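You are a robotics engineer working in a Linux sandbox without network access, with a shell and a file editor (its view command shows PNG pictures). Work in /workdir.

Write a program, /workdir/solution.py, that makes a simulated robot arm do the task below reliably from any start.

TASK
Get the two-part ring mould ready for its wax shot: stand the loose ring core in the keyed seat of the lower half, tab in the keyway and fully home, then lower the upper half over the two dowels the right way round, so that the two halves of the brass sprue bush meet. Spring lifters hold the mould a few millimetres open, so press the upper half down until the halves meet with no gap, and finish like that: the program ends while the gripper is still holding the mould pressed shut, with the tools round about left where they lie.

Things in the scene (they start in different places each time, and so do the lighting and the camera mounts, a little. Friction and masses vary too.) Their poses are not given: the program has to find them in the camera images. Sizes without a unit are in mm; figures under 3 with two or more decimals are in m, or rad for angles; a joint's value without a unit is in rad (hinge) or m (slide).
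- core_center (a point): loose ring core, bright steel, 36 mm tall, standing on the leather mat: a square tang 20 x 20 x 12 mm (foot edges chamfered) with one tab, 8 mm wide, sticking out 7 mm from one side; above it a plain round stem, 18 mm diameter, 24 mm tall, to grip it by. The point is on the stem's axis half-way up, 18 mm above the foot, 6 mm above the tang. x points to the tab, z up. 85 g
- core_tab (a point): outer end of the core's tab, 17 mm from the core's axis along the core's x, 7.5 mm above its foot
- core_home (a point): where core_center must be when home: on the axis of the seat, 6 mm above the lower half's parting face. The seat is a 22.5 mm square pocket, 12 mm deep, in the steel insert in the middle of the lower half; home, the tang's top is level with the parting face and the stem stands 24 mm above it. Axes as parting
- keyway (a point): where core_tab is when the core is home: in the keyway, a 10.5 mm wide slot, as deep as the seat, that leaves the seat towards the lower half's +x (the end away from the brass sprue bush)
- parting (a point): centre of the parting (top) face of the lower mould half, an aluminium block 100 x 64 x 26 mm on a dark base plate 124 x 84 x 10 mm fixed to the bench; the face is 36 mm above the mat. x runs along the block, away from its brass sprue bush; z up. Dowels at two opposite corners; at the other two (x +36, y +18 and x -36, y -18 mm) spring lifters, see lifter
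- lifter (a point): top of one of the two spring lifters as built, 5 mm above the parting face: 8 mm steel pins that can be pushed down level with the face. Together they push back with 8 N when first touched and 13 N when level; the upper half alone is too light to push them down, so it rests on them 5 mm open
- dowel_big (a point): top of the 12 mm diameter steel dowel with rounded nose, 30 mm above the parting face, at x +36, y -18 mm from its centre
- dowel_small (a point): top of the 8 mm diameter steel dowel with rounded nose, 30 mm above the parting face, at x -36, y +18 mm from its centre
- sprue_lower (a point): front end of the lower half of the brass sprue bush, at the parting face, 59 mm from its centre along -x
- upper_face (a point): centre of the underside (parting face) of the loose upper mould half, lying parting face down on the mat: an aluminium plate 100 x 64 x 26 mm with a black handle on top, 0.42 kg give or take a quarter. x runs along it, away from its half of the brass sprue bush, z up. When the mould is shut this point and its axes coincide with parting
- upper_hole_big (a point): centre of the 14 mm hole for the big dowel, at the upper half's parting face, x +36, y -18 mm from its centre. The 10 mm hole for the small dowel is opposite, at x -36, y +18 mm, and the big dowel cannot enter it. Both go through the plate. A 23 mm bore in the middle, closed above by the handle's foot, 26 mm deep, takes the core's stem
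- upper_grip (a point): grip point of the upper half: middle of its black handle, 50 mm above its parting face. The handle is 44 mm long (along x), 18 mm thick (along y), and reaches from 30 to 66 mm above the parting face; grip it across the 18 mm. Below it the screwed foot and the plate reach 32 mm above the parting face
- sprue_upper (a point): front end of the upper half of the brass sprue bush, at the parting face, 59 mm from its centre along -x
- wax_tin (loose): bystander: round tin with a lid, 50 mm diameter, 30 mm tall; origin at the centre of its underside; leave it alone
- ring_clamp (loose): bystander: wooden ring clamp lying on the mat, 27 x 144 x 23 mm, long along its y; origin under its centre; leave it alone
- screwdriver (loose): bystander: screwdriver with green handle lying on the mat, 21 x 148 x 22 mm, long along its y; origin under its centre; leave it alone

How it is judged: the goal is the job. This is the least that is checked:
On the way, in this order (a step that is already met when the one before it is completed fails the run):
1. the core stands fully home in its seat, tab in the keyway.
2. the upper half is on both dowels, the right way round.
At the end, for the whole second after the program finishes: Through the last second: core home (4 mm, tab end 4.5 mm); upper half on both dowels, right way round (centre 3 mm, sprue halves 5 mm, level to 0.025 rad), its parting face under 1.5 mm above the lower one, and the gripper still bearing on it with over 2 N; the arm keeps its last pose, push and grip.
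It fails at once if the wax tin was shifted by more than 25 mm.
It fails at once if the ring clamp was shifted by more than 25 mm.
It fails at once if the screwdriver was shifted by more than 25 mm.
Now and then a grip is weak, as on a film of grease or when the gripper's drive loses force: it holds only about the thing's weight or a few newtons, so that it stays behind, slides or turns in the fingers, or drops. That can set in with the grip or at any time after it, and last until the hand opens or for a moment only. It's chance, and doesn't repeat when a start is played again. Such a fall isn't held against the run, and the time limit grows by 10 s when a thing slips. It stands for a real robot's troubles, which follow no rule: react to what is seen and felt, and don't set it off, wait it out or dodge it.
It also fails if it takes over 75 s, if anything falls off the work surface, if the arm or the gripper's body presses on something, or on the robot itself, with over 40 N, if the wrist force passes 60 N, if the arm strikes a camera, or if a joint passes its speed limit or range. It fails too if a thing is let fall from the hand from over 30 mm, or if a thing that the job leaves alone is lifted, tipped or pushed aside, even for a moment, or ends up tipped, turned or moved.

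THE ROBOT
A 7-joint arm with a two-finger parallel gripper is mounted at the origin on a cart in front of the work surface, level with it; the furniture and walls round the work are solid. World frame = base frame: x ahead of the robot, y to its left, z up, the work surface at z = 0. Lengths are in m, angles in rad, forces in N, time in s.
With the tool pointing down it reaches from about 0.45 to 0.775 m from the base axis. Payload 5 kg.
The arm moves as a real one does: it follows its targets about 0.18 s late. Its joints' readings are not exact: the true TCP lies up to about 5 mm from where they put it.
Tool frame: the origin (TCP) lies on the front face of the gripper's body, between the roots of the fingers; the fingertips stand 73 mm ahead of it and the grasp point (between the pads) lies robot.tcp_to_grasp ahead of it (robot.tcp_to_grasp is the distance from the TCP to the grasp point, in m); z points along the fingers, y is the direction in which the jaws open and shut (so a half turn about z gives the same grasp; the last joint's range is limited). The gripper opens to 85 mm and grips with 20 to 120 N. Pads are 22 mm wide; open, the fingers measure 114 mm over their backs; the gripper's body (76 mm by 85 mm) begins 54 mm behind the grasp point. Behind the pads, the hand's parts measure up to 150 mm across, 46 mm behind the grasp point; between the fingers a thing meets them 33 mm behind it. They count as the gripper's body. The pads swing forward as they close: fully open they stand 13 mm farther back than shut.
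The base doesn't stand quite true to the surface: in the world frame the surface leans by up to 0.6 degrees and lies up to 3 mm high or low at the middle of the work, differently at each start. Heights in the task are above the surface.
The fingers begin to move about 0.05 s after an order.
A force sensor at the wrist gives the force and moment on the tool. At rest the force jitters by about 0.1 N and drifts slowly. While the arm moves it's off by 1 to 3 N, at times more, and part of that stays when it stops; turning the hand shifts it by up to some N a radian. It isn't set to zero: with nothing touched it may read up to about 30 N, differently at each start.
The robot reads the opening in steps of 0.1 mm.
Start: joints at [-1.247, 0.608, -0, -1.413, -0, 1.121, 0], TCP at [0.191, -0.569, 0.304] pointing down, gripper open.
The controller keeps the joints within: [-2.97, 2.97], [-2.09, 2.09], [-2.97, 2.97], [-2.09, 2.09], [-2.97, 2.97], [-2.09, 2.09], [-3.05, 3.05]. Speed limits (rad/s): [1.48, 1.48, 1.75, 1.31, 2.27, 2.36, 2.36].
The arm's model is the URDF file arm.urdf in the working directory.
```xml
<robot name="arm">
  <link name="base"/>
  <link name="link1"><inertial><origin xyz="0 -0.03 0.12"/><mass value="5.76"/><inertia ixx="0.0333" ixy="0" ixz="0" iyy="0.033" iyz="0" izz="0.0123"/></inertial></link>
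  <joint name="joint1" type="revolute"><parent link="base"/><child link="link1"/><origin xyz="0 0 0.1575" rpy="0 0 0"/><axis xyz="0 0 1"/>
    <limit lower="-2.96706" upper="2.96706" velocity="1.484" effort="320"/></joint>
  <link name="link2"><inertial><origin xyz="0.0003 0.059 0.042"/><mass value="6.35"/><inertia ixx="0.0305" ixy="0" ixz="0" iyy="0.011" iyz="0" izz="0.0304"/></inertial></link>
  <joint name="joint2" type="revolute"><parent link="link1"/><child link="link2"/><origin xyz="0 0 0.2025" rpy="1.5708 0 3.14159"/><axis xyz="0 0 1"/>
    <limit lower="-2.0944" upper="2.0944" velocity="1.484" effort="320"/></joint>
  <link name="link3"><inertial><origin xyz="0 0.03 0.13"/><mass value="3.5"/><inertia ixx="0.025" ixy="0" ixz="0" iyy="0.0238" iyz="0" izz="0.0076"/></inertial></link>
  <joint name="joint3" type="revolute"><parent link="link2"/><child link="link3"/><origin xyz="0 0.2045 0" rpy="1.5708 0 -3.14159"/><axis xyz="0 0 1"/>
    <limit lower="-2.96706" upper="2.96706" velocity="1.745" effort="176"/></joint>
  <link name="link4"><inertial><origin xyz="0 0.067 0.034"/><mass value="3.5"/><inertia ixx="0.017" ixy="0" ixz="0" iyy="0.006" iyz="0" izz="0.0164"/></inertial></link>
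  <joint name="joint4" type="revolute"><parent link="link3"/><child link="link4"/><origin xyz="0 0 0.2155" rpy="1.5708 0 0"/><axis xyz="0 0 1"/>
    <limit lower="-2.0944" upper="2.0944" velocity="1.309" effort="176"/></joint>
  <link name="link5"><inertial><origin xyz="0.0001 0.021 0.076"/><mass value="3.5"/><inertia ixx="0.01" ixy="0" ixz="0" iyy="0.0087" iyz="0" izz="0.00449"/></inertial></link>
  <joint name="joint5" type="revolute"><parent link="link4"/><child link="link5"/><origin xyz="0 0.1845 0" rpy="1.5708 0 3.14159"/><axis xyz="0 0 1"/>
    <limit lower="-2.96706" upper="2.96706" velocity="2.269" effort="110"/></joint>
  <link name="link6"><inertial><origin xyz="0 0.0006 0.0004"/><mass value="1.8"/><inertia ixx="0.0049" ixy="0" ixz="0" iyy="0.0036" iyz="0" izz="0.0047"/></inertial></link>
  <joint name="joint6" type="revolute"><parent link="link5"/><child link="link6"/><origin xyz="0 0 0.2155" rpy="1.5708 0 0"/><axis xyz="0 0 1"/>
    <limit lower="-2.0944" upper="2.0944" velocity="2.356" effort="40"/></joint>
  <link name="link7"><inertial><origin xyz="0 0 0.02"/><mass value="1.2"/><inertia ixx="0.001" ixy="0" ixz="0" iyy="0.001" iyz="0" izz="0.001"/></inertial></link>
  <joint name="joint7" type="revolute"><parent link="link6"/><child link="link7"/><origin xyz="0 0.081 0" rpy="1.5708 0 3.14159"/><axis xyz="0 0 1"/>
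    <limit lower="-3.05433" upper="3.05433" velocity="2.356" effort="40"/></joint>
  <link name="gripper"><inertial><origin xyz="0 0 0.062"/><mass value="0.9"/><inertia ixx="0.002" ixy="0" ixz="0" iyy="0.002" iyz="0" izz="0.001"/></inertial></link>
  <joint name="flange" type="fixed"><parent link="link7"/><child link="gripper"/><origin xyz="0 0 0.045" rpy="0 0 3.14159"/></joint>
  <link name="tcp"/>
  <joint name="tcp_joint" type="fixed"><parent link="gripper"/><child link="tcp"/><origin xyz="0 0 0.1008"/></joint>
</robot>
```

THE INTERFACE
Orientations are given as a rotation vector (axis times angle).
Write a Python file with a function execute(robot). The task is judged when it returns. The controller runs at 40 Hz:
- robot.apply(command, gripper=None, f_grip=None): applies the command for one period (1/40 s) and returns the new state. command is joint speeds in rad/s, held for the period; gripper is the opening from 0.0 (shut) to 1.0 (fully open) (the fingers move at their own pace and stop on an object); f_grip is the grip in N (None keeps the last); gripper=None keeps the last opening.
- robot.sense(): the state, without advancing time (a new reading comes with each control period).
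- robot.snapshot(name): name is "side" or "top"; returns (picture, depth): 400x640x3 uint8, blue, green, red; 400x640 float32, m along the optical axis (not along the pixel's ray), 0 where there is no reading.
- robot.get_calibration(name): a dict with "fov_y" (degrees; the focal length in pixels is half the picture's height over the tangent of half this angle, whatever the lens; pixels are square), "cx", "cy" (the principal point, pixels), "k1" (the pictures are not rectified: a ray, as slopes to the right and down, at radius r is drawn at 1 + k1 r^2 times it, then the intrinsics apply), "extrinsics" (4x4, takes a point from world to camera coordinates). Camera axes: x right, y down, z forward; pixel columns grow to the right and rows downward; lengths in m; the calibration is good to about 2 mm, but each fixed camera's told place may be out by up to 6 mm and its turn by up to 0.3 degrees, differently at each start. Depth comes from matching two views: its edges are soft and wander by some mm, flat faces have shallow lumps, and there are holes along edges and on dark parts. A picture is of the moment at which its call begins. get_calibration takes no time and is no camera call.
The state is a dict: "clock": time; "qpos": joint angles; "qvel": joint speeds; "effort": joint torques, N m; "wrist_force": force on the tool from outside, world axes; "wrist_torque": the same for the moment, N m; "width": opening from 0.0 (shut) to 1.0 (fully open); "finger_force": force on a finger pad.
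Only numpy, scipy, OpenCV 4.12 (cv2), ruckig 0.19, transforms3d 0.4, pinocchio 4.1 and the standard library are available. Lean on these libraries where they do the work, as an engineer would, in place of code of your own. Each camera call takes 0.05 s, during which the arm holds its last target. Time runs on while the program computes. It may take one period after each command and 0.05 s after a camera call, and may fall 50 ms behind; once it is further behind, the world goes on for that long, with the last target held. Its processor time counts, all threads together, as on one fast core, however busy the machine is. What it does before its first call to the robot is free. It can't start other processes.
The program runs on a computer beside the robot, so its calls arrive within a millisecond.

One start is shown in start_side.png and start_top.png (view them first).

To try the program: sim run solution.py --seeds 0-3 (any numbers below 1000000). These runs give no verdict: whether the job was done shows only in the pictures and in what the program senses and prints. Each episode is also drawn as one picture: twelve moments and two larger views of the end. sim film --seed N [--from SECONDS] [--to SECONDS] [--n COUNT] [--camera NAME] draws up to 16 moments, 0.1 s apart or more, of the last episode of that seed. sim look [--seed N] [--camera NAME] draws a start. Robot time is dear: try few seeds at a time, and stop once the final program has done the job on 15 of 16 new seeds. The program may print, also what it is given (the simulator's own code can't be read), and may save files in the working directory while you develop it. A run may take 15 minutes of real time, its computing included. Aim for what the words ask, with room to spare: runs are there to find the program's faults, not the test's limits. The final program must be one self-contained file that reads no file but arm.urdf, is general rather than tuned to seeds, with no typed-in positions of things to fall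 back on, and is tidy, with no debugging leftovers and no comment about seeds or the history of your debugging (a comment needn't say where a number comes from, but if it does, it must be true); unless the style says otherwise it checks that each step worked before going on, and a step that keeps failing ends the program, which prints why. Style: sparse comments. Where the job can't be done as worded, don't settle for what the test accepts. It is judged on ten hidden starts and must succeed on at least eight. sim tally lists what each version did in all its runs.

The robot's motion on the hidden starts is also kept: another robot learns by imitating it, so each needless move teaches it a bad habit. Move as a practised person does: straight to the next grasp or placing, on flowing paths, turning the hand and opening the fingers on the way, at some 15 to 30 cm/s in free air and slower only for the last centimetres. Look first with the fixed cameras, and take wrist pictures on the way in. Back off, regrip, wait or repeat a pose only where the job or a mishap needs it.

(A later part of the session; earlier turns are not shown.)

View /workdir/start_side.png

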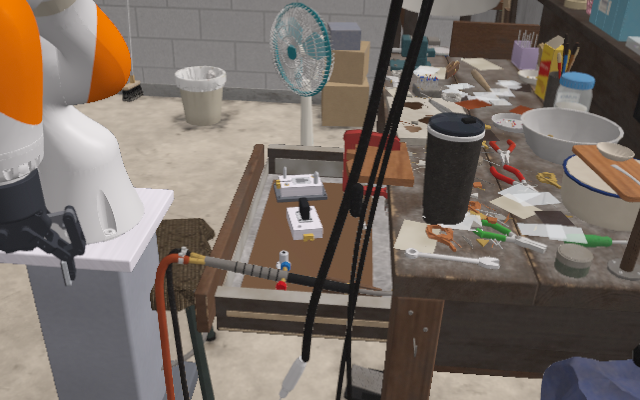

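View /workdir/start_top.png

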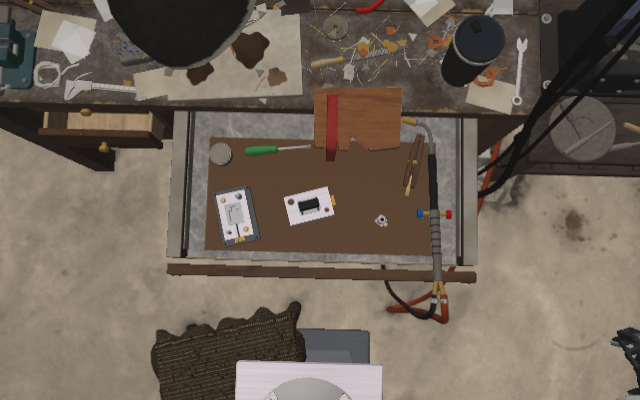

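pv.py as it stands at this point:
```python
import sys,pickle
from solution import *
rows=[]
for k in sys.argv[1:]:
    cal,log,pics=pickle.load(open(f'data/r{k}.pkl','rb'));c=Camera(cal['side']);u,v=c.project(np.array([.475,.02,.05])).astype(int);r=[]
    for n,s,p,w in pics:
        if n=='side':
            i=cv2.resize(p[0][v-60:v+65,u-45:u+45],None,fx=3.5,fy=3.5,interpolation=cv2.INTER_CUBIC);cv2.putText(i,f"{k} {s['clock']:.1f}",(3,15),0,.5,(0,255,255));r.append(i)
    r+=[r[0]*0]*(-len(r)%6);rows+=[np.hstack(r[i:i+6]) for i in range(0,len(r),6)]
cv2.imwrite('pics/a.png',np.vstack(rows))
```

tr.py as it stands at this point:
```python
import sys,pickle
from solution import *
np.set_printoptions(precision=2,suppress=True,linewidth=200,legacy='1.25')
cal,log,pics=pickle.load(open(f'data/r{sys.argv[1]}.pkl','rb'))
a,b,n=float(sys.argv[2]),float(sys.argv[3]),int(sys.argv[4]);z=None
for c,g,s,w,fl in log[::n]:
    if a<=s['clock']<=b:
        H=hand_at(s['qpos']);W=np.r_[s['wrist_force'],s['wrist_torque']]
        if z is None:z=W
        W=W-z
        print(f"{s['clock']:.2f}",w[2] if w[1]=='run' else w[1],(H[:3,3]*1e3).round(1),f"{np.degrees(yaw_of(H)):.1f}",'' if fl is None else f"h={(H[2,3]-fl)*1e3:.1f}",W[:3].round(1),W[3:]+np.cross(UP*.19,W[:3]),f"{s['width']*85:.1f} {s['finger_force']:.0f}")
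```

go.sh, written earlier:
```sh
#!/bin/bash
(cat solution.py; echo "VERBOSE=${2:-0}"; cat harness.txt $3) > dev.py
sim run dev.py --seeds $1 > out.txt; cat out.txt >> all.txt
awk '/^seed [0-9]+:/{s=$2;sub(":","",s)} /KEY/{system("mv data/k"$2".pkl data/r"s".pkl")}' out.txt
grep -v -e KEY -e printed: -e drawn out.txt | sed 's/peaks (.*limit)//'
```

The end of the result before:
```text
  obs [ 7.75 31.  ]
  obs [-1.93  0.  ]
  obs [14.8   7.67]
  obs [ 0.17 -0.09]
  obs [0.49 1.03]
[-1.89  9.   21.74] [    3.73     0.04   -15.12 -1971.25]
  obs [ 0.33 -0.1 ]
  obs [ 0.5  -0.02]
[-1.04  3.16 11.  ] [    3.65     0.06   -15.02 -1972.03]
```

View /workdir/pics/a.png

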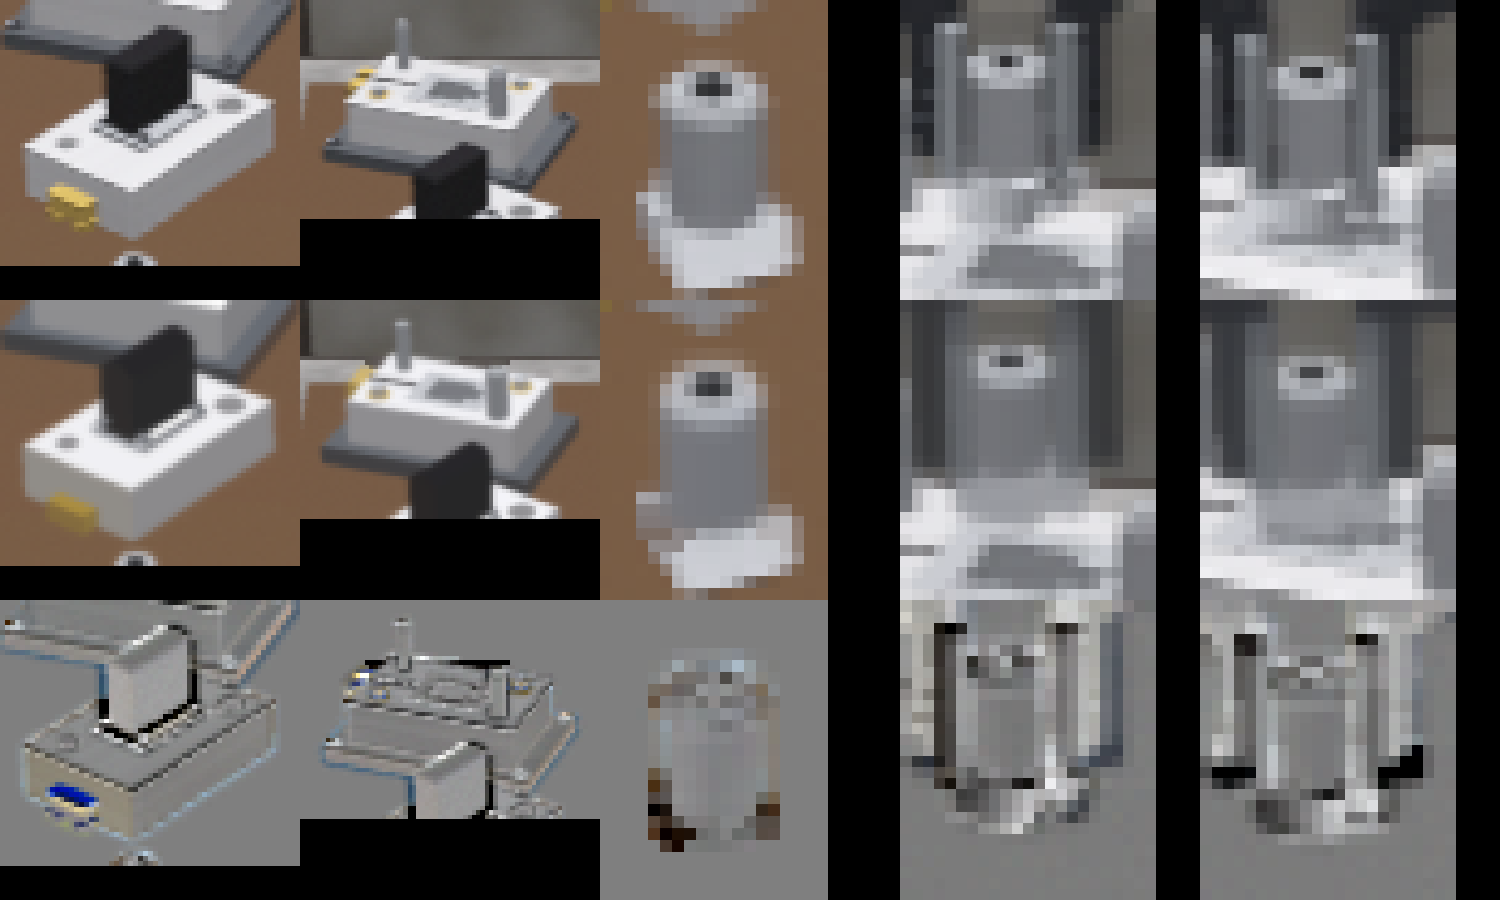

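```bash
cd /workdir; ./go.sh 0-3 1; python3 pv.py 0 1 2 3
```

View /workdir/pics/a.png

```text
seed 0: ran (13.01 s, 0.13 s of it while the program computed)
  : {'wrist_N': 25.12, 'joint_speed': 0.84}
     obs survey_side [3.18 2.65] True
     obs survey_side [0.09 0.04] True
     obs survey_side [-0.02  0.28] True
     obs sight_wrist [ 7.63 31.17] True
     obs sight_hand [-1.95 -0.05] True
     obs sight_wrist [14.85  7.72] True
     obs sight_hand [ 0.19 -0.1 ] True
     obs sight_held [0.4  0.93] True
    core offset [1.3  0.04 0.66] 0.45804828
     obs seat_core [ 0.63 -0.1   1.05] True
    Stopped: the fingers closed to 26 mm
seed 1: ran (16.23 s, 0.13 s of it while the program computed)
  : {'wrist_N': 39.4, 'joint_speed': 0.68}
     obs survey_side [-2.82 -1.55] True
     obs survey_side [ 0.25 -0.39] True
     obs survey_side [-0.11  0.2 ] True
     obs sight_wrist [7.87 8.66] True
     obs sight_hand [0.07 0.74] True
     obs sight_wrist [11.28  9.02] True
     obs sight_hand [-0.17  0.37] True
     obs sight_held [0.57 1.46] True
    core offset [-1.15 -0.06  0.38] 0.3609664
     obs seat_core [-0.04 -0.    0.91] True
     obs sight_wrist [7.94 6.3 ] True
     obs sight_hand [0.02 0.26] True
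     obs sight_held [-0.11 -1.27] True
    gap 4.552556894718049 [-1.49 -0.49 28.17] [0.29 0.25 0.09]
seed 2: stopped at 10.31 s: the force at the wrist passed 60 N (10.31 s, 0.13 s of it while the program computed)
  : {'wrist_N': 60.92, 'joint_speed': 0.41}
     obs survey_side [1.3  2.58] True
     obs survey_side [0.29 0.01] True
     obs survey_side [ 0.05 -0.04] True
     obs sight_wrist [11.36 32.64] True
     obs sight_hand [-2.44  0.85] True
     obs sight_wrist [14.93  8.65] True
     obs sight_hand [0.62 0.07] True
     obs sight_held [-0.17 -0.15] True
    core offset [0.04 0.   0.94] 0.56158155
     obs seat_core [-0.02 -0.01  0.44] True
    Stopped: the fingers closed to 25 mm
seed 3: ran (16.3 s, 0.12 s of it while the program computed)
  : {'wrist_N': 24.34, 'joint_speed': 0.84}
     obs survey_side [-2.55 -1.19] True
     obs survey_side [0.02 0.02] True
     obs survey_side [-0.11  0.59] True
     obs sight_wrist [ 2.05 11.4 ] True
     obs sight_hand [-0.73  0.64] True
     obs sight_wrist [ 6.47 10.86] True
     obs sight_hand [0.23 0.31] True
     obs sight_held [ 0.12 -0.21] True
    core offset [-0.87 -0.04  0.02] 0.36427867
     obs seat_core [-0.03 -0.    0.56] True
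     obs sight_wrist [6.39 8.39] True
     obs sight_hand [ 0.05 -0.09] True
     obs sight_held [ 1.76 -0.83] True
    gap -0.42388107590131396 [-3.22  0.31 26.26] [-0.29 -0.48 -0.01]
4 run
Traceback (most recent call last):
  File "/workdir/pv.py", line 5, in <module>
    cal,log,pics=pickle.load(open(f'data/r{k}.pkl','rb'));c=Camera(cal['side']);u,v=c.project(np.array([.475,.02,.05])).astype(int);r=[]
                             ~~~~^^^^^^^^^^^^^^^^^^^^^^^
FileNotFoundError: [Errno 2] No such file or directory: 'data/r2.pkl'
```

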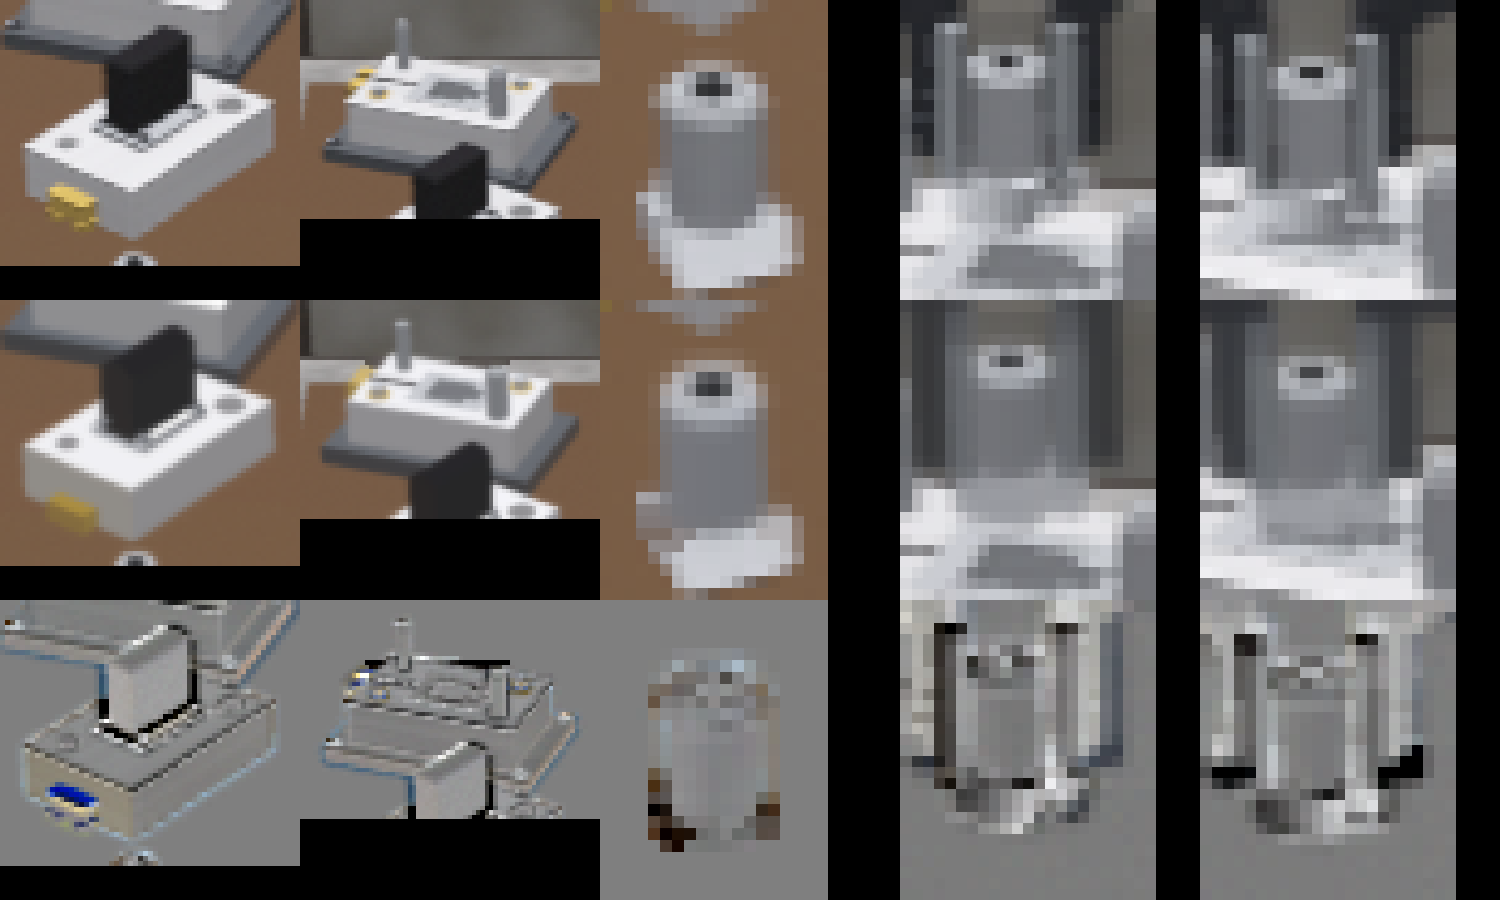

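```bash
cd /workdir; mv data/k264951.pkl data/r2.pkl; ls data; python3 pv.py 0 1 3; python3 tr.py 0 6.2 13.1 4; echo; python3 tr.py 1 9.6 16.3 4; echo; python3 tr.py 3 9.6 16.3 4
```

View /workdir/pics/a.png

```text
p1.pkl
r0.pkl
r1.pkl
r3.pkl
s0.pkl
s1.pkl
s10.pkl
s11.pkl
s2.pkl
s3.pkl
s4.pkl
s5.pkl
s6.pkl
s7.pkl
s8.pkl
s9.pkl
6.26 carry [479.6 158.6  80.2] -86.5  [0. 0. 0.] [0. 0. 0.] 16.5 45
6.36 carry [479.4 159.1  69.1] -86.9  [ 0.7 -0.3 -1.9] [0.04 0.14 0.01] 16.5 45
6.51 carry [479.3 158.8  62.9] -86.8  [ 0.4 -0.4 -1.1] [0.05 0.07 0.03] 16.5 45
6.66 lower_in [479.4 158.8  63.1] -86.8 h=21.6 [0.8 0.3 0. ] [-0.05  0.16  0.01] 16.5 45
6.76 lower_in [479.9 157.1  62.1] -86.8 h=20.6 [ 0.6 -0.   0.1] [-0.01  0.12  0.  ] 16.5 45
6.86 lower_in [480.6 154.7  59.9] -86.8 h=18.4 [ 0.9 -0.8 -0.1] [0.11 0.16 0.03] 16.5 45
6.96 lower_in [480.8 154.2  57.5] -86.8 h=16.0 [ 0.6 -0.3 -0.4] [0.01 0.14 0.03] 16.5 45
7.06 lower_in [480.7 154.2  55.8] -86.8 h=14.3 [ 0.7 -0.2 -0.5] [0.04 0.14 0.02] 16.5 45
7.16 lower_in [480.7 154.2  54.8] -86.8 h=13.3 [ 0.8  0.1 -0. ] [-0.04  0.14  0.01] 16.5 45
7.26 lower_in [480.7 154.3  54. ] -86.8 h=12.5 [ 0.7 -0.1 -0.5] [-0.01  0.14  0.01] 16.5 45
7.36 lower_in [480.7 154.3  53.2] -86.8 h=11.7 [ 0.9 -0.3 -0.4] [0.01 0.18 0.04] 16.5 45
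7.46 lower_in [480.7 154.3  52.4] -86.8 h=10.9 [ 0.7 -0.1 -0.3] [0.   0.14 0.01] 16.5 45
7.56 lower_in [480.7 154.3  51.6] -86.8 h=10.1 [ 1.  -0.2 -0.4] [0.03 0.19 0.04] 16.5 45
7.66 lower_in [480.9 154.3  50.9] -86.8 h=9.4 [ 3.  -0.9  1.9] [-0.02  0.12  0.03] 16.5 46
7.76 lower_in [481.2 154.2  50.3] -86.8 h=8.8 [ 4.  -1.   0.1] [-0.07  0.06 -0.01] 16.5 45
7.86 lower_in [481.3 154.2  49.8] -86.8 h=8.3 [ 2.6 -0.7  0.2] [-0.01  0.13  0.01] 16.5 45
7.96 lower_in [481.4 154.2  48.6] -86.8 h=7.1 [ 1.6 -0.4 -0.1] [-0.01  0.11  0.02] 16.5 45
8.06 lower_in [481.4 154.2  46.9] -86.8 h=5.4 [ 1.6 -0.3 -0.4] [-0.02  0.14  0.  ] 16.5 45
8.16 lower_in [481.4 154.2  45.1] -86.8 h=3.6 [ 1.3 -0.5 -0.2] [ 0.01  0.07 -0.01] 16.5 45
8.26 lower_in [481.4 154.2  43.5] -86.8 h=2.0 [ 1.8 -0.6 -0.3] [0.03 0.2  0.01] 16.5 45
8.36 lower_in [481.4 154.2  42.7] -86.8 h=1.2 [ 1.2 -0.9  1.7] [ 0.08  0.08 -0.01] 16.5 46
8.46 seat_core [481.4 154.2  42.4] -86.8  [-4.5 -0.4 10.7] [0.1  0.24 0.05] 18.8 5
8.61 pick [481.3 154.2  42.1] -86.8  [ 0.8 -0.3  0.5] [0.03 0.15 0.02] 28.0 0
8.71 pick [481.3 154.2  42.4] -86.8  [ 0.9 -0.5 -0. ] [0.07 0.15 0.02] 28.0 0
8.81 pick [481.2 154.1  46.3] -86.8  [ 0.9 -0.2 -1.6] [0.04 0.19 0.02] 28.0 0
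8.91 pick [481.3 154.2  56.8] -86.8  [ 0.7 -0.8 -0.1] [0.11 0.12 0.01] 28.0 0
9.01 pick [481.5 154.2  69.7] -86.7  [ 0.9 -0.1  1.8] [-0.    0.18  0.  ] 28.0 0
9.11 pick [481.7 153.3  78.2] -85.7  [0.3 0.1 1.9] [-0.    0.07  0.02] 37.5 0
9.21 pick [481.7 150.1  80.2] -82.4  [ 0.1 -0.3 -0. ] [0.06 0.04 0.  ] 42.0 0
9.31 pick [481.8 144.1  80.2] -76.3  [ 0.4 -0.2 -0. ] [0.03 0.08 0.01] 42.0 0
9.41 pick [482.2 136.   80.1] -68.0  [0.1 0.  1.5] [-0.04  0.02  0.  ] 42.0 0
9.51 pick [482.6 127.1  80. ] -58.9  [-0.2  0.2  0.2] [-0.07 -0.    0.  ] 42.0 0
9.61 pick [482.9 118.2  80. ] -49.7  [ 1.6 -0.5  1.6] [0.01 0.33 0.02] 42.0 0
9.71 pick [483.3 109.2  80. ] -40.5  [-0.2 -0.1 -0.1] [-0.03 -0.03 -0.  ] 42.0 0
9.81 pick [483.7 100.4  80. ] -31.3  [-0.2 -0.3  0.2] [-0.02 -0.04 -0.  ] 42.0 0
9.91 pick [484.1  91.4  80. ] -22.1  [-0.5  0.4 -0.3] [-0.17 -0.06 -0.02] 42.0 0
10.01 pick [484.4  82.6  80. ] -13.0  [-0.8  0.6 -0.7] [-0.22 -0.13 -0.01] 42.0 0
10.11 pick [484.8  73.7  80. ] -3.8  [ 0.1 -0.8  0. ] [ 0.05  0.01 -0.01] 42.0 0
10.21 pick [485.2  64.8  80. ] 5.4  [-1.2  0.1  0.2] [-0.12 -0.23 -0.01] 42.0 0
10.31 pick [485.5  55.9  80. ] 14.5  [-0.5 -1.3  0.3] [ 0.13 -0.11 -0.03] 42.0 0
10.41 pick [485.9  47.   80. ] 23.7  [-1.3 -0.3  0.8] [-0.07 -0.29 -0.05] 42.0 0
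10.51 pick [486.3  38.1  80. ] 32.8  [-0.2 -1.7  0.7] [ 0.19 -0.08 -0.06] 42.0 0
10.61 pick [486.6  29.9  80. ] 41.3  [-0.2 -2.3  0.4] [ 0.29 -0.08 -0.05] 42.0 0
10.71 pick [487.   23.7  78.6] 47.6  [-0.1 -2.3  2.3] [ 0.27 -0.08 -0.04] 42.0 0
10.81 pick [487.2  20.2  71.5] 51.1  [-0.7 -2.6  1.6] [ 0.32 -0.2  -0.06] 42.0 0
10.91 pick [487.2  19.1  60.4] 52.3  [ 0.4 -2.  -0. ] [ 0.24  0.01 -0.05] 42.0 0
11.01 pick [487.   19.1  50.8] 52.4  [-0.3 -1.5 -0. ] [ 0.14 -0.12 -0.04] 42.0 0
11.11 pick [487.   19.2  43.8] 52.4  [-0.5 -1.8  0. ] [ 0.22 -0.15 -0.04] 42.0 0
11.21 pick [487.   19.2  37.9] 52.4  [-0.6 -0.8 -0.3] [ 0.02 -0.16 -0.04] 42.0 0
11.31 pick [486.9  19.2  34.2] 52.3  [-0.6 -1.5 -0.2] [ 0.16 -0.16 -0.06] 42.0 0
11.41 pick [487.   19.2  33.7] 52.3  [-2.5 -0.9 20.3] [ 0.05  0.35 -0.03] 29.3 40
11.51 pick [487.1  19.2  34.1] 52.3  [-4.7 -1.6 19.8] [ 0.11  0.01 -0.03] 26.1 78
11.61 pick [487.   19.2  34.1] 52.3  [-4.7 -1.6 18.8] [ 0.14 -0.01 -0.04] 26.0 78

9.61 pick [476.4 176.6  40.1] -21.0  [0. 0. 0.] [0. 0. 0.] 42.0 0
9.71 pick [476.4 176.6  34.8] -21.0  [ 0.4 -0.  -0.8] [0.01 0.09 0.  ] 42.0 0
9.81 pick [476.3 176.5  32.8] -21.0  [ 0.2 -0.3 -0.3] [ 0.07  0.05 -0.01] 36.1 0
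9.91 pick [476.3 176.4  32.8] -21.0  [-0.8 -4.6 16.1] [-0.33  0.28 -0.01] 21.4 8
10.01 pick [476.7 176.7  33.2] -21.0  [ 0.1 -0.2 11.7] [-0.34  0.25 -0.  ] 17.0 85
10.11 carry [476.7 176.6  33.2] -21.0  [ 0.  -0.1 10.8] [-0.33  0.21 -0.02] 17.0 84
10.21 carry [476.4 176.5  33.6] -21.0  [ 0.1 -0.4 -6.5] [0.08 0.04 0.  ] 17.0 83
10.31 carry [476.1 176.5  39.2] -21.0  [ 0.9 -0.7 -7.9] [ 0.14  0.18 -0.02] 17.0 83
10.41 carry [476.2 176.5  53.8] -21.0  [ 0.3 -0.5 -7.4] [ 0.11  0.09 -0.01] 17.0 78
10.51 carry [476.6 176.6  74.6] -21.0  [ 0.5 -1.1 -5.3] [0.25 0.22 0.  ] 16.8 81
10.61 carry [476.8 176.5  94.9] -20.9  [ 1.   0.5 -3.9] [-0.02  0.2  -0.02] 16.8 81
10.71 carry [476.5 172.6 108.1] -20.0  [ 0.1  1.9 -2.3] [-0.13  0.07 -0.01] 16.8 81
10.81 carry [476.  160.1 112.6] -17.1  [-0.6  3.3 -4.6] [-0.4  -0.08 -0.01] 16.8 81
10.91 carry [475.1 138.1 112.8] -12.3  [ 0.7  1.8 -4.5] [-0.24  0.15 -0.02] 16.8 81
11.01 carry [474.1 111.4 112.6] -6.4  [-0.4 -0.3 -5.4] [ 0.05 -0.06 -0.01] 16.8 81
11.11 carry [473.   84.2 112.5] -0.3  [-0.3 -0.2 -4.5] [ 0.03 -0.04  0.01] 16.8 81
11.21 carry [471.7  57.2 112.5] 5.7  [ 0.1 -0.  -4.6] [-0.03  0.04 -0.02] 16.8 81
11.31 carry [470.5  31.8 112.5] 11.4  [-0.3 -0.3 -4.8] [-0.13 -0.02  0.01] 16.8 81
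11.41 carry [469.4  13.2 112.3] 15.5  [ 0.6 -2.2 -5.9] [ 0.18  0.14 -0.01] 16.8 81
11.56 carry [468.4   2.7 109.6] 17.9  [ 0.  -0.9 -5.7] [ 0.06  0.04 -0.  ] 16.8 81
11.71 lower_in [468.2   2.5 108.9] 18.0 h=38.6 [ 0.1  0.  -5.3] [-0.03  0.05 -0.01] 16.8 81
11.81 lower_in [468.3   3.3 108.5] 17.9 h=38.2 [-0.  -0.3 -5. ] [-0.    0.03 -0.02] 16.8 81
11.91 lower_in [468.5   5.1 106.7] 17.9 h=36.3 [ 0.1  0.9 -4.8] [-0.13  0.02 -0.01] 16.8 81
12.01 lower_in [468.5   5.5 104.3] 17.9 h=33.9 [ 1.1 -0.8  0.2] [0.03 0.31 0.02] 16.8 82
12.11 lower_in [468.4   5.1 102.6] 17.9 h=32.3 [-0.9 -6.  -0.9] [-0.42  0.12  0.11] 16.8 82
12.21 lower_in [468.4   4.7 102.3] 17.8 h=32.0 [-0.7 -3.1 -2.4] [-0.27  0.09  0.05] 16.8 82
12.31 lower_in [468.3   4.5 102.2] 17.8 h=31.9 [-0.3 -1.9 -3.2] [-0.19  0.09  0.02] 16.8 82
12.41 lower_in [468.3   4.3 101.5] 17.8 h=31.1 [-0.7 -3.7 -3.2] [-0.24  0.07 -0.03] 16.8 82
12.51 lower_in [468.2   4.  101. ] 17.8 h=30.7 [-0.7 -2.8 -2.7] [-0.24  0.04 -0.02] 16.8 82
12.61 lower_in [468.1   3.8 100.3] 17.8 h=29.9 [-0.6 -2.7 -3.1] [-0.26  0.08 -0.03] 16.8 82
12.71 lower_in [468.1   3.5  99.5] 17.8 h=29.1 [-0.5 -3.3 -2.9] [-0.25  0.06 -0.02] 16.8 82
12.81 lower_in [468.1   3.3  98.9] 17.8 h=28.5 [-0.6 -2.7 -3. ] [-0.29  0.08 -0.  ] 16.8 82
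12.91 lower_in [468.    3.1  97.8] 17.8 h=27.5 [-0.2 -3.7 -4.8] [-0.28  0.11  0.03] 16.8 82
13.01 lower_in [467.9   2.8  97.2] 17.8 h=26.8 [-0.4 -2.4 -4.3] [-0.16  0.07  0.04] 16.8 82
13.11 lower_in [467.9   2.7  96.2] 17.9 h=25.8 [-0.2 -1.1 -4.6] [-0.19  0.05  0.01] 16.8 81
13.21 lower_in [467.9   2.6  94.9] 17.9 h=24.6 [-0.2 -1.2 -4.2] [-0.13  0.06  0.03] 16.8 81
13.31 lower_in [467.9   2.6  93.2] 17.9 h=22.9 [ 0.2 -1.1 -4.7] [-0.17  0.14  0.02] 16.8 81
13.41 lower_in [467.9   2.6  90.9] 17.9 h=20.5 [-0.2 -1.6 -5. ] [-0.07  0.06  0.03] 16.8 81
13.51 lower_in [467.9   2.6  88.5] 17.9 h=18.1 [-0.2 -1.1 -4.6] [-0.13  0.07  0.02] 16.8 81
13.61 lower_in [467.9   2.6  86.1] 17.9 h=15.7 [ 0.  -1.2 -4.9] [-0.06  0.12  0.02] 16.8 81
13.71 lower_in [467.9   2.6  83.7] 17.9 h=13.3 [-0.2 -0.9 -5.1] [-0.07  0.04  0.01] 16.8 81
13.81 lower_in [467.9   2.6  81.2] 17.9 h=10.9 [ 0.2 -1.2 -5.2] [-0.03  0.12  0.02] 16.8 81
13.91 press [467.9   2.6  79. ] 17.9 h=8.6 [-1.4 -1.   4. ] [-0.06  0.17  0.02] 16.8 83
14.01 press [467.9   2.6  77.4] 17.9 h=7.1 [-1.7 -1.   5.5] [-0.04  0.19  0.03] 16.8 83
14.11 press [467.9   2.6  76.4] 17.9 h=6.1 [-2.1 -1.   6.8] [-0.05  0.19  0.03] 16.8 83
14.21 press [467.9   2.6  75.5] 17.9 h=5.1 [-2.3 -0.9  7.8] [-0.05  0.19  0.02] 16.8 83
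14.31 press [467.9   2.4  74.8] 17.8 h=4.5 [-10.   -2.7  42.8] [0.29 0.37 0.06] 16.8 88
14.41 press [467.9   2.4  74.9] 17.9 h=4.5 [-5.3 -1.2 28.8] [0.26 0.27 0.05] 16.8 87
14.51 press [467.9   2.4  74.9] 17.9 h=4.6 [-0.7 -0.1 18.6] [0.15 0.27 0.04] 16.8 85
14.61 press [467.9   2.4  74.9] 17.9 h=4.6 [-1.  -0.4 20.6] [0.22 0.25 0.02] 16.8 85
14.71 press [467.9   2.4  74.9] 17.9 h=4.6 [-1.2 -0.5 22.3] [0.26 0.3  0.05] 16.8 85
14.81 press [467.9   2.4  74.9] 17.9 h=4.6 [-1.3 -0.6 22.6] [0.27 0.31 0.05] 16.8 85

9.60 pick [458.2 150.9  30.6] -77.9  [0. 0. 0.] [0. 0. 0.] 17.0 83
9.70 carry [458.2 150.9  30.6] -77.9  [ 0.4  0.2 -1.9] [-0.03  0.05 -0.  ] 17.0 83
9.80 carry [457.9 150.8  31. ] -77.9  [  2.7   1.3 -25.3] [-0.17  0.54  0.09] 17.0 82
9.90 carry [457.5 150.7  36.5] -77.9  [  3.    1.  -26.1] [-0.13  0.58  0.1 ] 17.0 82
10.00 carry [457.7 150.7  51.2] -77.9  [  2.9   1.2 -26.6] [-0.15  0.53  0.09] 17.0 82
10.10 carry [458.  150.8  72. ] -77.9  [  3.3   1.8 -24.2] [-0.25  0.64  0.09] 17.0 82
10.20 carry [458.3 150.8  92.5] -77.8  [  2.7   1.9 -22.1] [-0.26  0.51  0.07] 17.0 82
10.30 carry [458.2 149.  106. ] -76.8  [  2.7   1.9 -21.4] [-0.19  0.51  0.08] 17.0 82
10.40 carry [458.  142.8 110.5] -73.5  [  2.9   3.3 -23.5] [-0.42  0.57  0.07] 17.0 82
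10.50 carry [457.9 131.4 110.9] -67.4  [  1.8   2.6 -23.3] [-0.32  0.35  0.09] 17.0 82
10.60 carry [458.  115.9 110.7] -59.2  [  2.9   1.4 -24.2] [-0.14  0.54  0.09] 17.0 82
10.70 carry [458.1  98.7 110.6] -50.0  [  3.3   1.5 -24.4] [-0.2   0.63  0.1 ] 17.0 82
10.80 carry [458.1  81.4 110.6] -40.8  [  2.3   1.9 -24.2] [-0.28  0.43  0.08] 17.0 82
10.90 carry [458.1  64.3 110.5] -31.6  [  2.3   1.  -24.4] [-0.12  0.43  0.07] 17.0 82
11.00 carry [458.1  47.1 110.5] -22.4  [  3.8   1.3 -24.5] [-0.16  0.72  0.09] 17.0 82
11.10 carry [458.2  30.2 110.5] -13.4  [  3.    1.2 -24.2] [-0.18  0.56  0.1 ] 17.0 82
11.20 carry [458.1  15.4 110.5] -5.5  [  3.1   1.3 -23.9] [-0.26  0.57  0.1 ] 17.0 82
11.30 carry [458.    5.1 110.3] -0.0  [  2.6  -0.1 -24.2] [-0.01  0.46  0.1 ] 17.0 82
11.45 carry [457.8  -0.9 107.2] 3.2  [  2.3   1.1 -24.4] [-0.16  0.46  0.07] 17.0 82
11.60 lower_in [457.7  -1.1 106.2] 3.5 h=39.5 [  2.7   1.3 -24.1] [-0.15  0.51  0.08] 17.0 82
11.70 lower_in [458.2  -0.4 105.8] 3.4 h=39.1 [  2.1   0.8 -23.6] [-0.09  0.44  0.08] 17.0 82
11.80 lower_in [460.1   1.7 104. ] 3.3 h=37.3 [  2.7   1.8 -24.2] [-0.22  0.47  0.08] 17.0 82
11.90 lower_in [461.1   2.9 101.5] 3.3 h=34.9 [  3.1   1.5 -24. ] [-0.19  0.59  0.07] 17.0 82
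12.00 lower_in [461.2   2.9  99.2] 3.3 h=32.5 [  3.    1.6 -24.3] [-0.21  0.56  0.08] 17.0 82
12.10 lower_in [461.1   2.9  97.6] 3.3 h=30.9 [  2.6   1.2 -23.9] [-0.13  0.48  0.06] 17.0 82
12.20 lower_in [461.1   2.9  96.3] 3.3 h=29.6 [  2.5   1.3 -24. ] [-0.14  0.45  0.07] 17.0 82
12.30 lower_in [461.1   2.9  95.2] 3.3 h=28.5 [  2.6   1.4 -23.9] [-0.17  0.49  0.09] 17.0 82
12.40 lower_in [461.1   2.9  94. ] 3.3 h=27.3 [  2.8   1.3 -23.7] [-0.15  0.54  0.08] 17.0 82
12.50 lower_in [461.1   2.9  92.8] 3.3 h=26.1 [  2.8   1.3 -23.9] [-0.15  0.54  0.08] 17.0 82
12.60 lower_in [461.1   2.9  91.6] 3.3 h=24.9 [  2.8   1.4 -23.8] [-0.18  0.52  0.08] 17.0 82
12.70 lower_in [461.1   2.9  90. ] 3.3 h=23.3 [  2.6   1.5 -23.8] [-0.21  0.5   0.08] 17.0 82
12.80 lower_in [461.2   2.9  87.7] 3.3 h=21.1 [  3.1   0.8 -23.8] [-0.17  0.5   0.08] 17.0 82
12.90 lower_in [461.2   2.9  85.3] 3.3 h=18.6 [  3.4   1.  -24. ] [-0.26  0.54  0.09] 17.0 82
13.00 lower_in [461.2   2.9  82.9] 3.3 h=16.2 [  3.2   0.8 -24. ] [-0.22  0.5   0.1 ] 17.0 82
13.10 lower_in [461.2   2.9  80.5] 3.3 h=13.8 [  3.1   0.7 -23.8] [-0.19  0.48  0.1 ] 17.0 82
13.20 lower_in [461.2   2.9  78.1] 3.3 h=11.4 [  3.1   0.8 -23.8] [-0.23  0.49  0.08] 17.0 82
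13.30 lower_in [461.2   2.9  75.7] 3.3 h=9.0 [  2.9   0.5 -24. ] [-0.15  0.44  0.08] 17.0 82
13.40 lower_in [461.2   2.9  73.6] 3.3 h=6.9 [  3.2   0.5 -23.8] [-0.17  0.48  0.1 ] 17.0 82
13.50 lower_in [461.2   2.9  72. ] 3.3 h=5.3 [  3.4   1.  -23.9] [-0.26  0.54  0.1 ] 17.0 82
13.60 press [461.2   2.9  70.7] 3.3 h=4.0 [  2.2   0.9 -16.1] [-0.18  0.59  0.08] 17.0 84
13.70 press [461.3   2.9  69.7] 3.3 h=3.0 [  1.8   1.  -14.8] [-0.21  0.57  0.08] 17.0 84
13.80 press [461.3   2.9  68.7] 3.3 h=2.0 [  1.3   0.9 -13.6] [-0.16  0.52  0.1 ] 17.0 84
13.90 press [461.3   2.9  67.7] 3.3 h=1.0 [  1.4   1.1 -12.9] [-0.17  0.59  0.09] 17.0 84
14.00 press [461.3   2.9  67.1] 3.3 h=0.4 [  1.3   1.2 -12.2] [-0.21  0.55  0.1 ] 17.0 84
14.10 press [461.3   2.9  66.8] 3.3 h=0.2 [  1.2   1.3 -11.9] [-0.19  0.57  0.1 ] 17.0 85
14.20 press [461.3   2.9  66.6] 3.3 h=-0.1 [  1.2   1.4 -12. ] [-0.21  0.58  0.09] 17.0 85
14.30 press [461.3   2.9  66.4] 3.3 h=-0.2 [-1.2  1.7 -4.2] [-0.31  0.44  0.07] 17.0 86
14.40 press [461.3   2.9  66.4] 3.3 h=-0.3 [-2.3  1.7 -0.2] [-0.37  0.3   0.08] 17.0 87
14.50 press [461.2   2.9  66.3] 3.3 h=-0.3 [-1.6  1.8  0.2] [-0.37  0.24  0.1 ] 17.0 87
14.60 press [461.2   2.9  66.3] 3.3 h=-0.4 [-1.1  1.6  0.2] [-0.39  0.16  0.09] 17.0 87
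14.70 press [461.1   2.9  66.3] 3.3 h=-0.4 [-0.8  1.6  0.9] [-0.4   0.13  0.06] 17.0 87
14.80 press [461.1   3.   66.3] 3.3 h=-0.4 [-0.4  1.5  1.4] [-0.43  0.14  0.09] 17.0 87
14.90 press [461.1   3.   66.3] 3.3 h=-0.4 [-0.5  1.4  1.7] [-0.42  0.05  0.08] 17.0 87
mv: cannot stat 'data/k264951.pkl': No such file or directory
```

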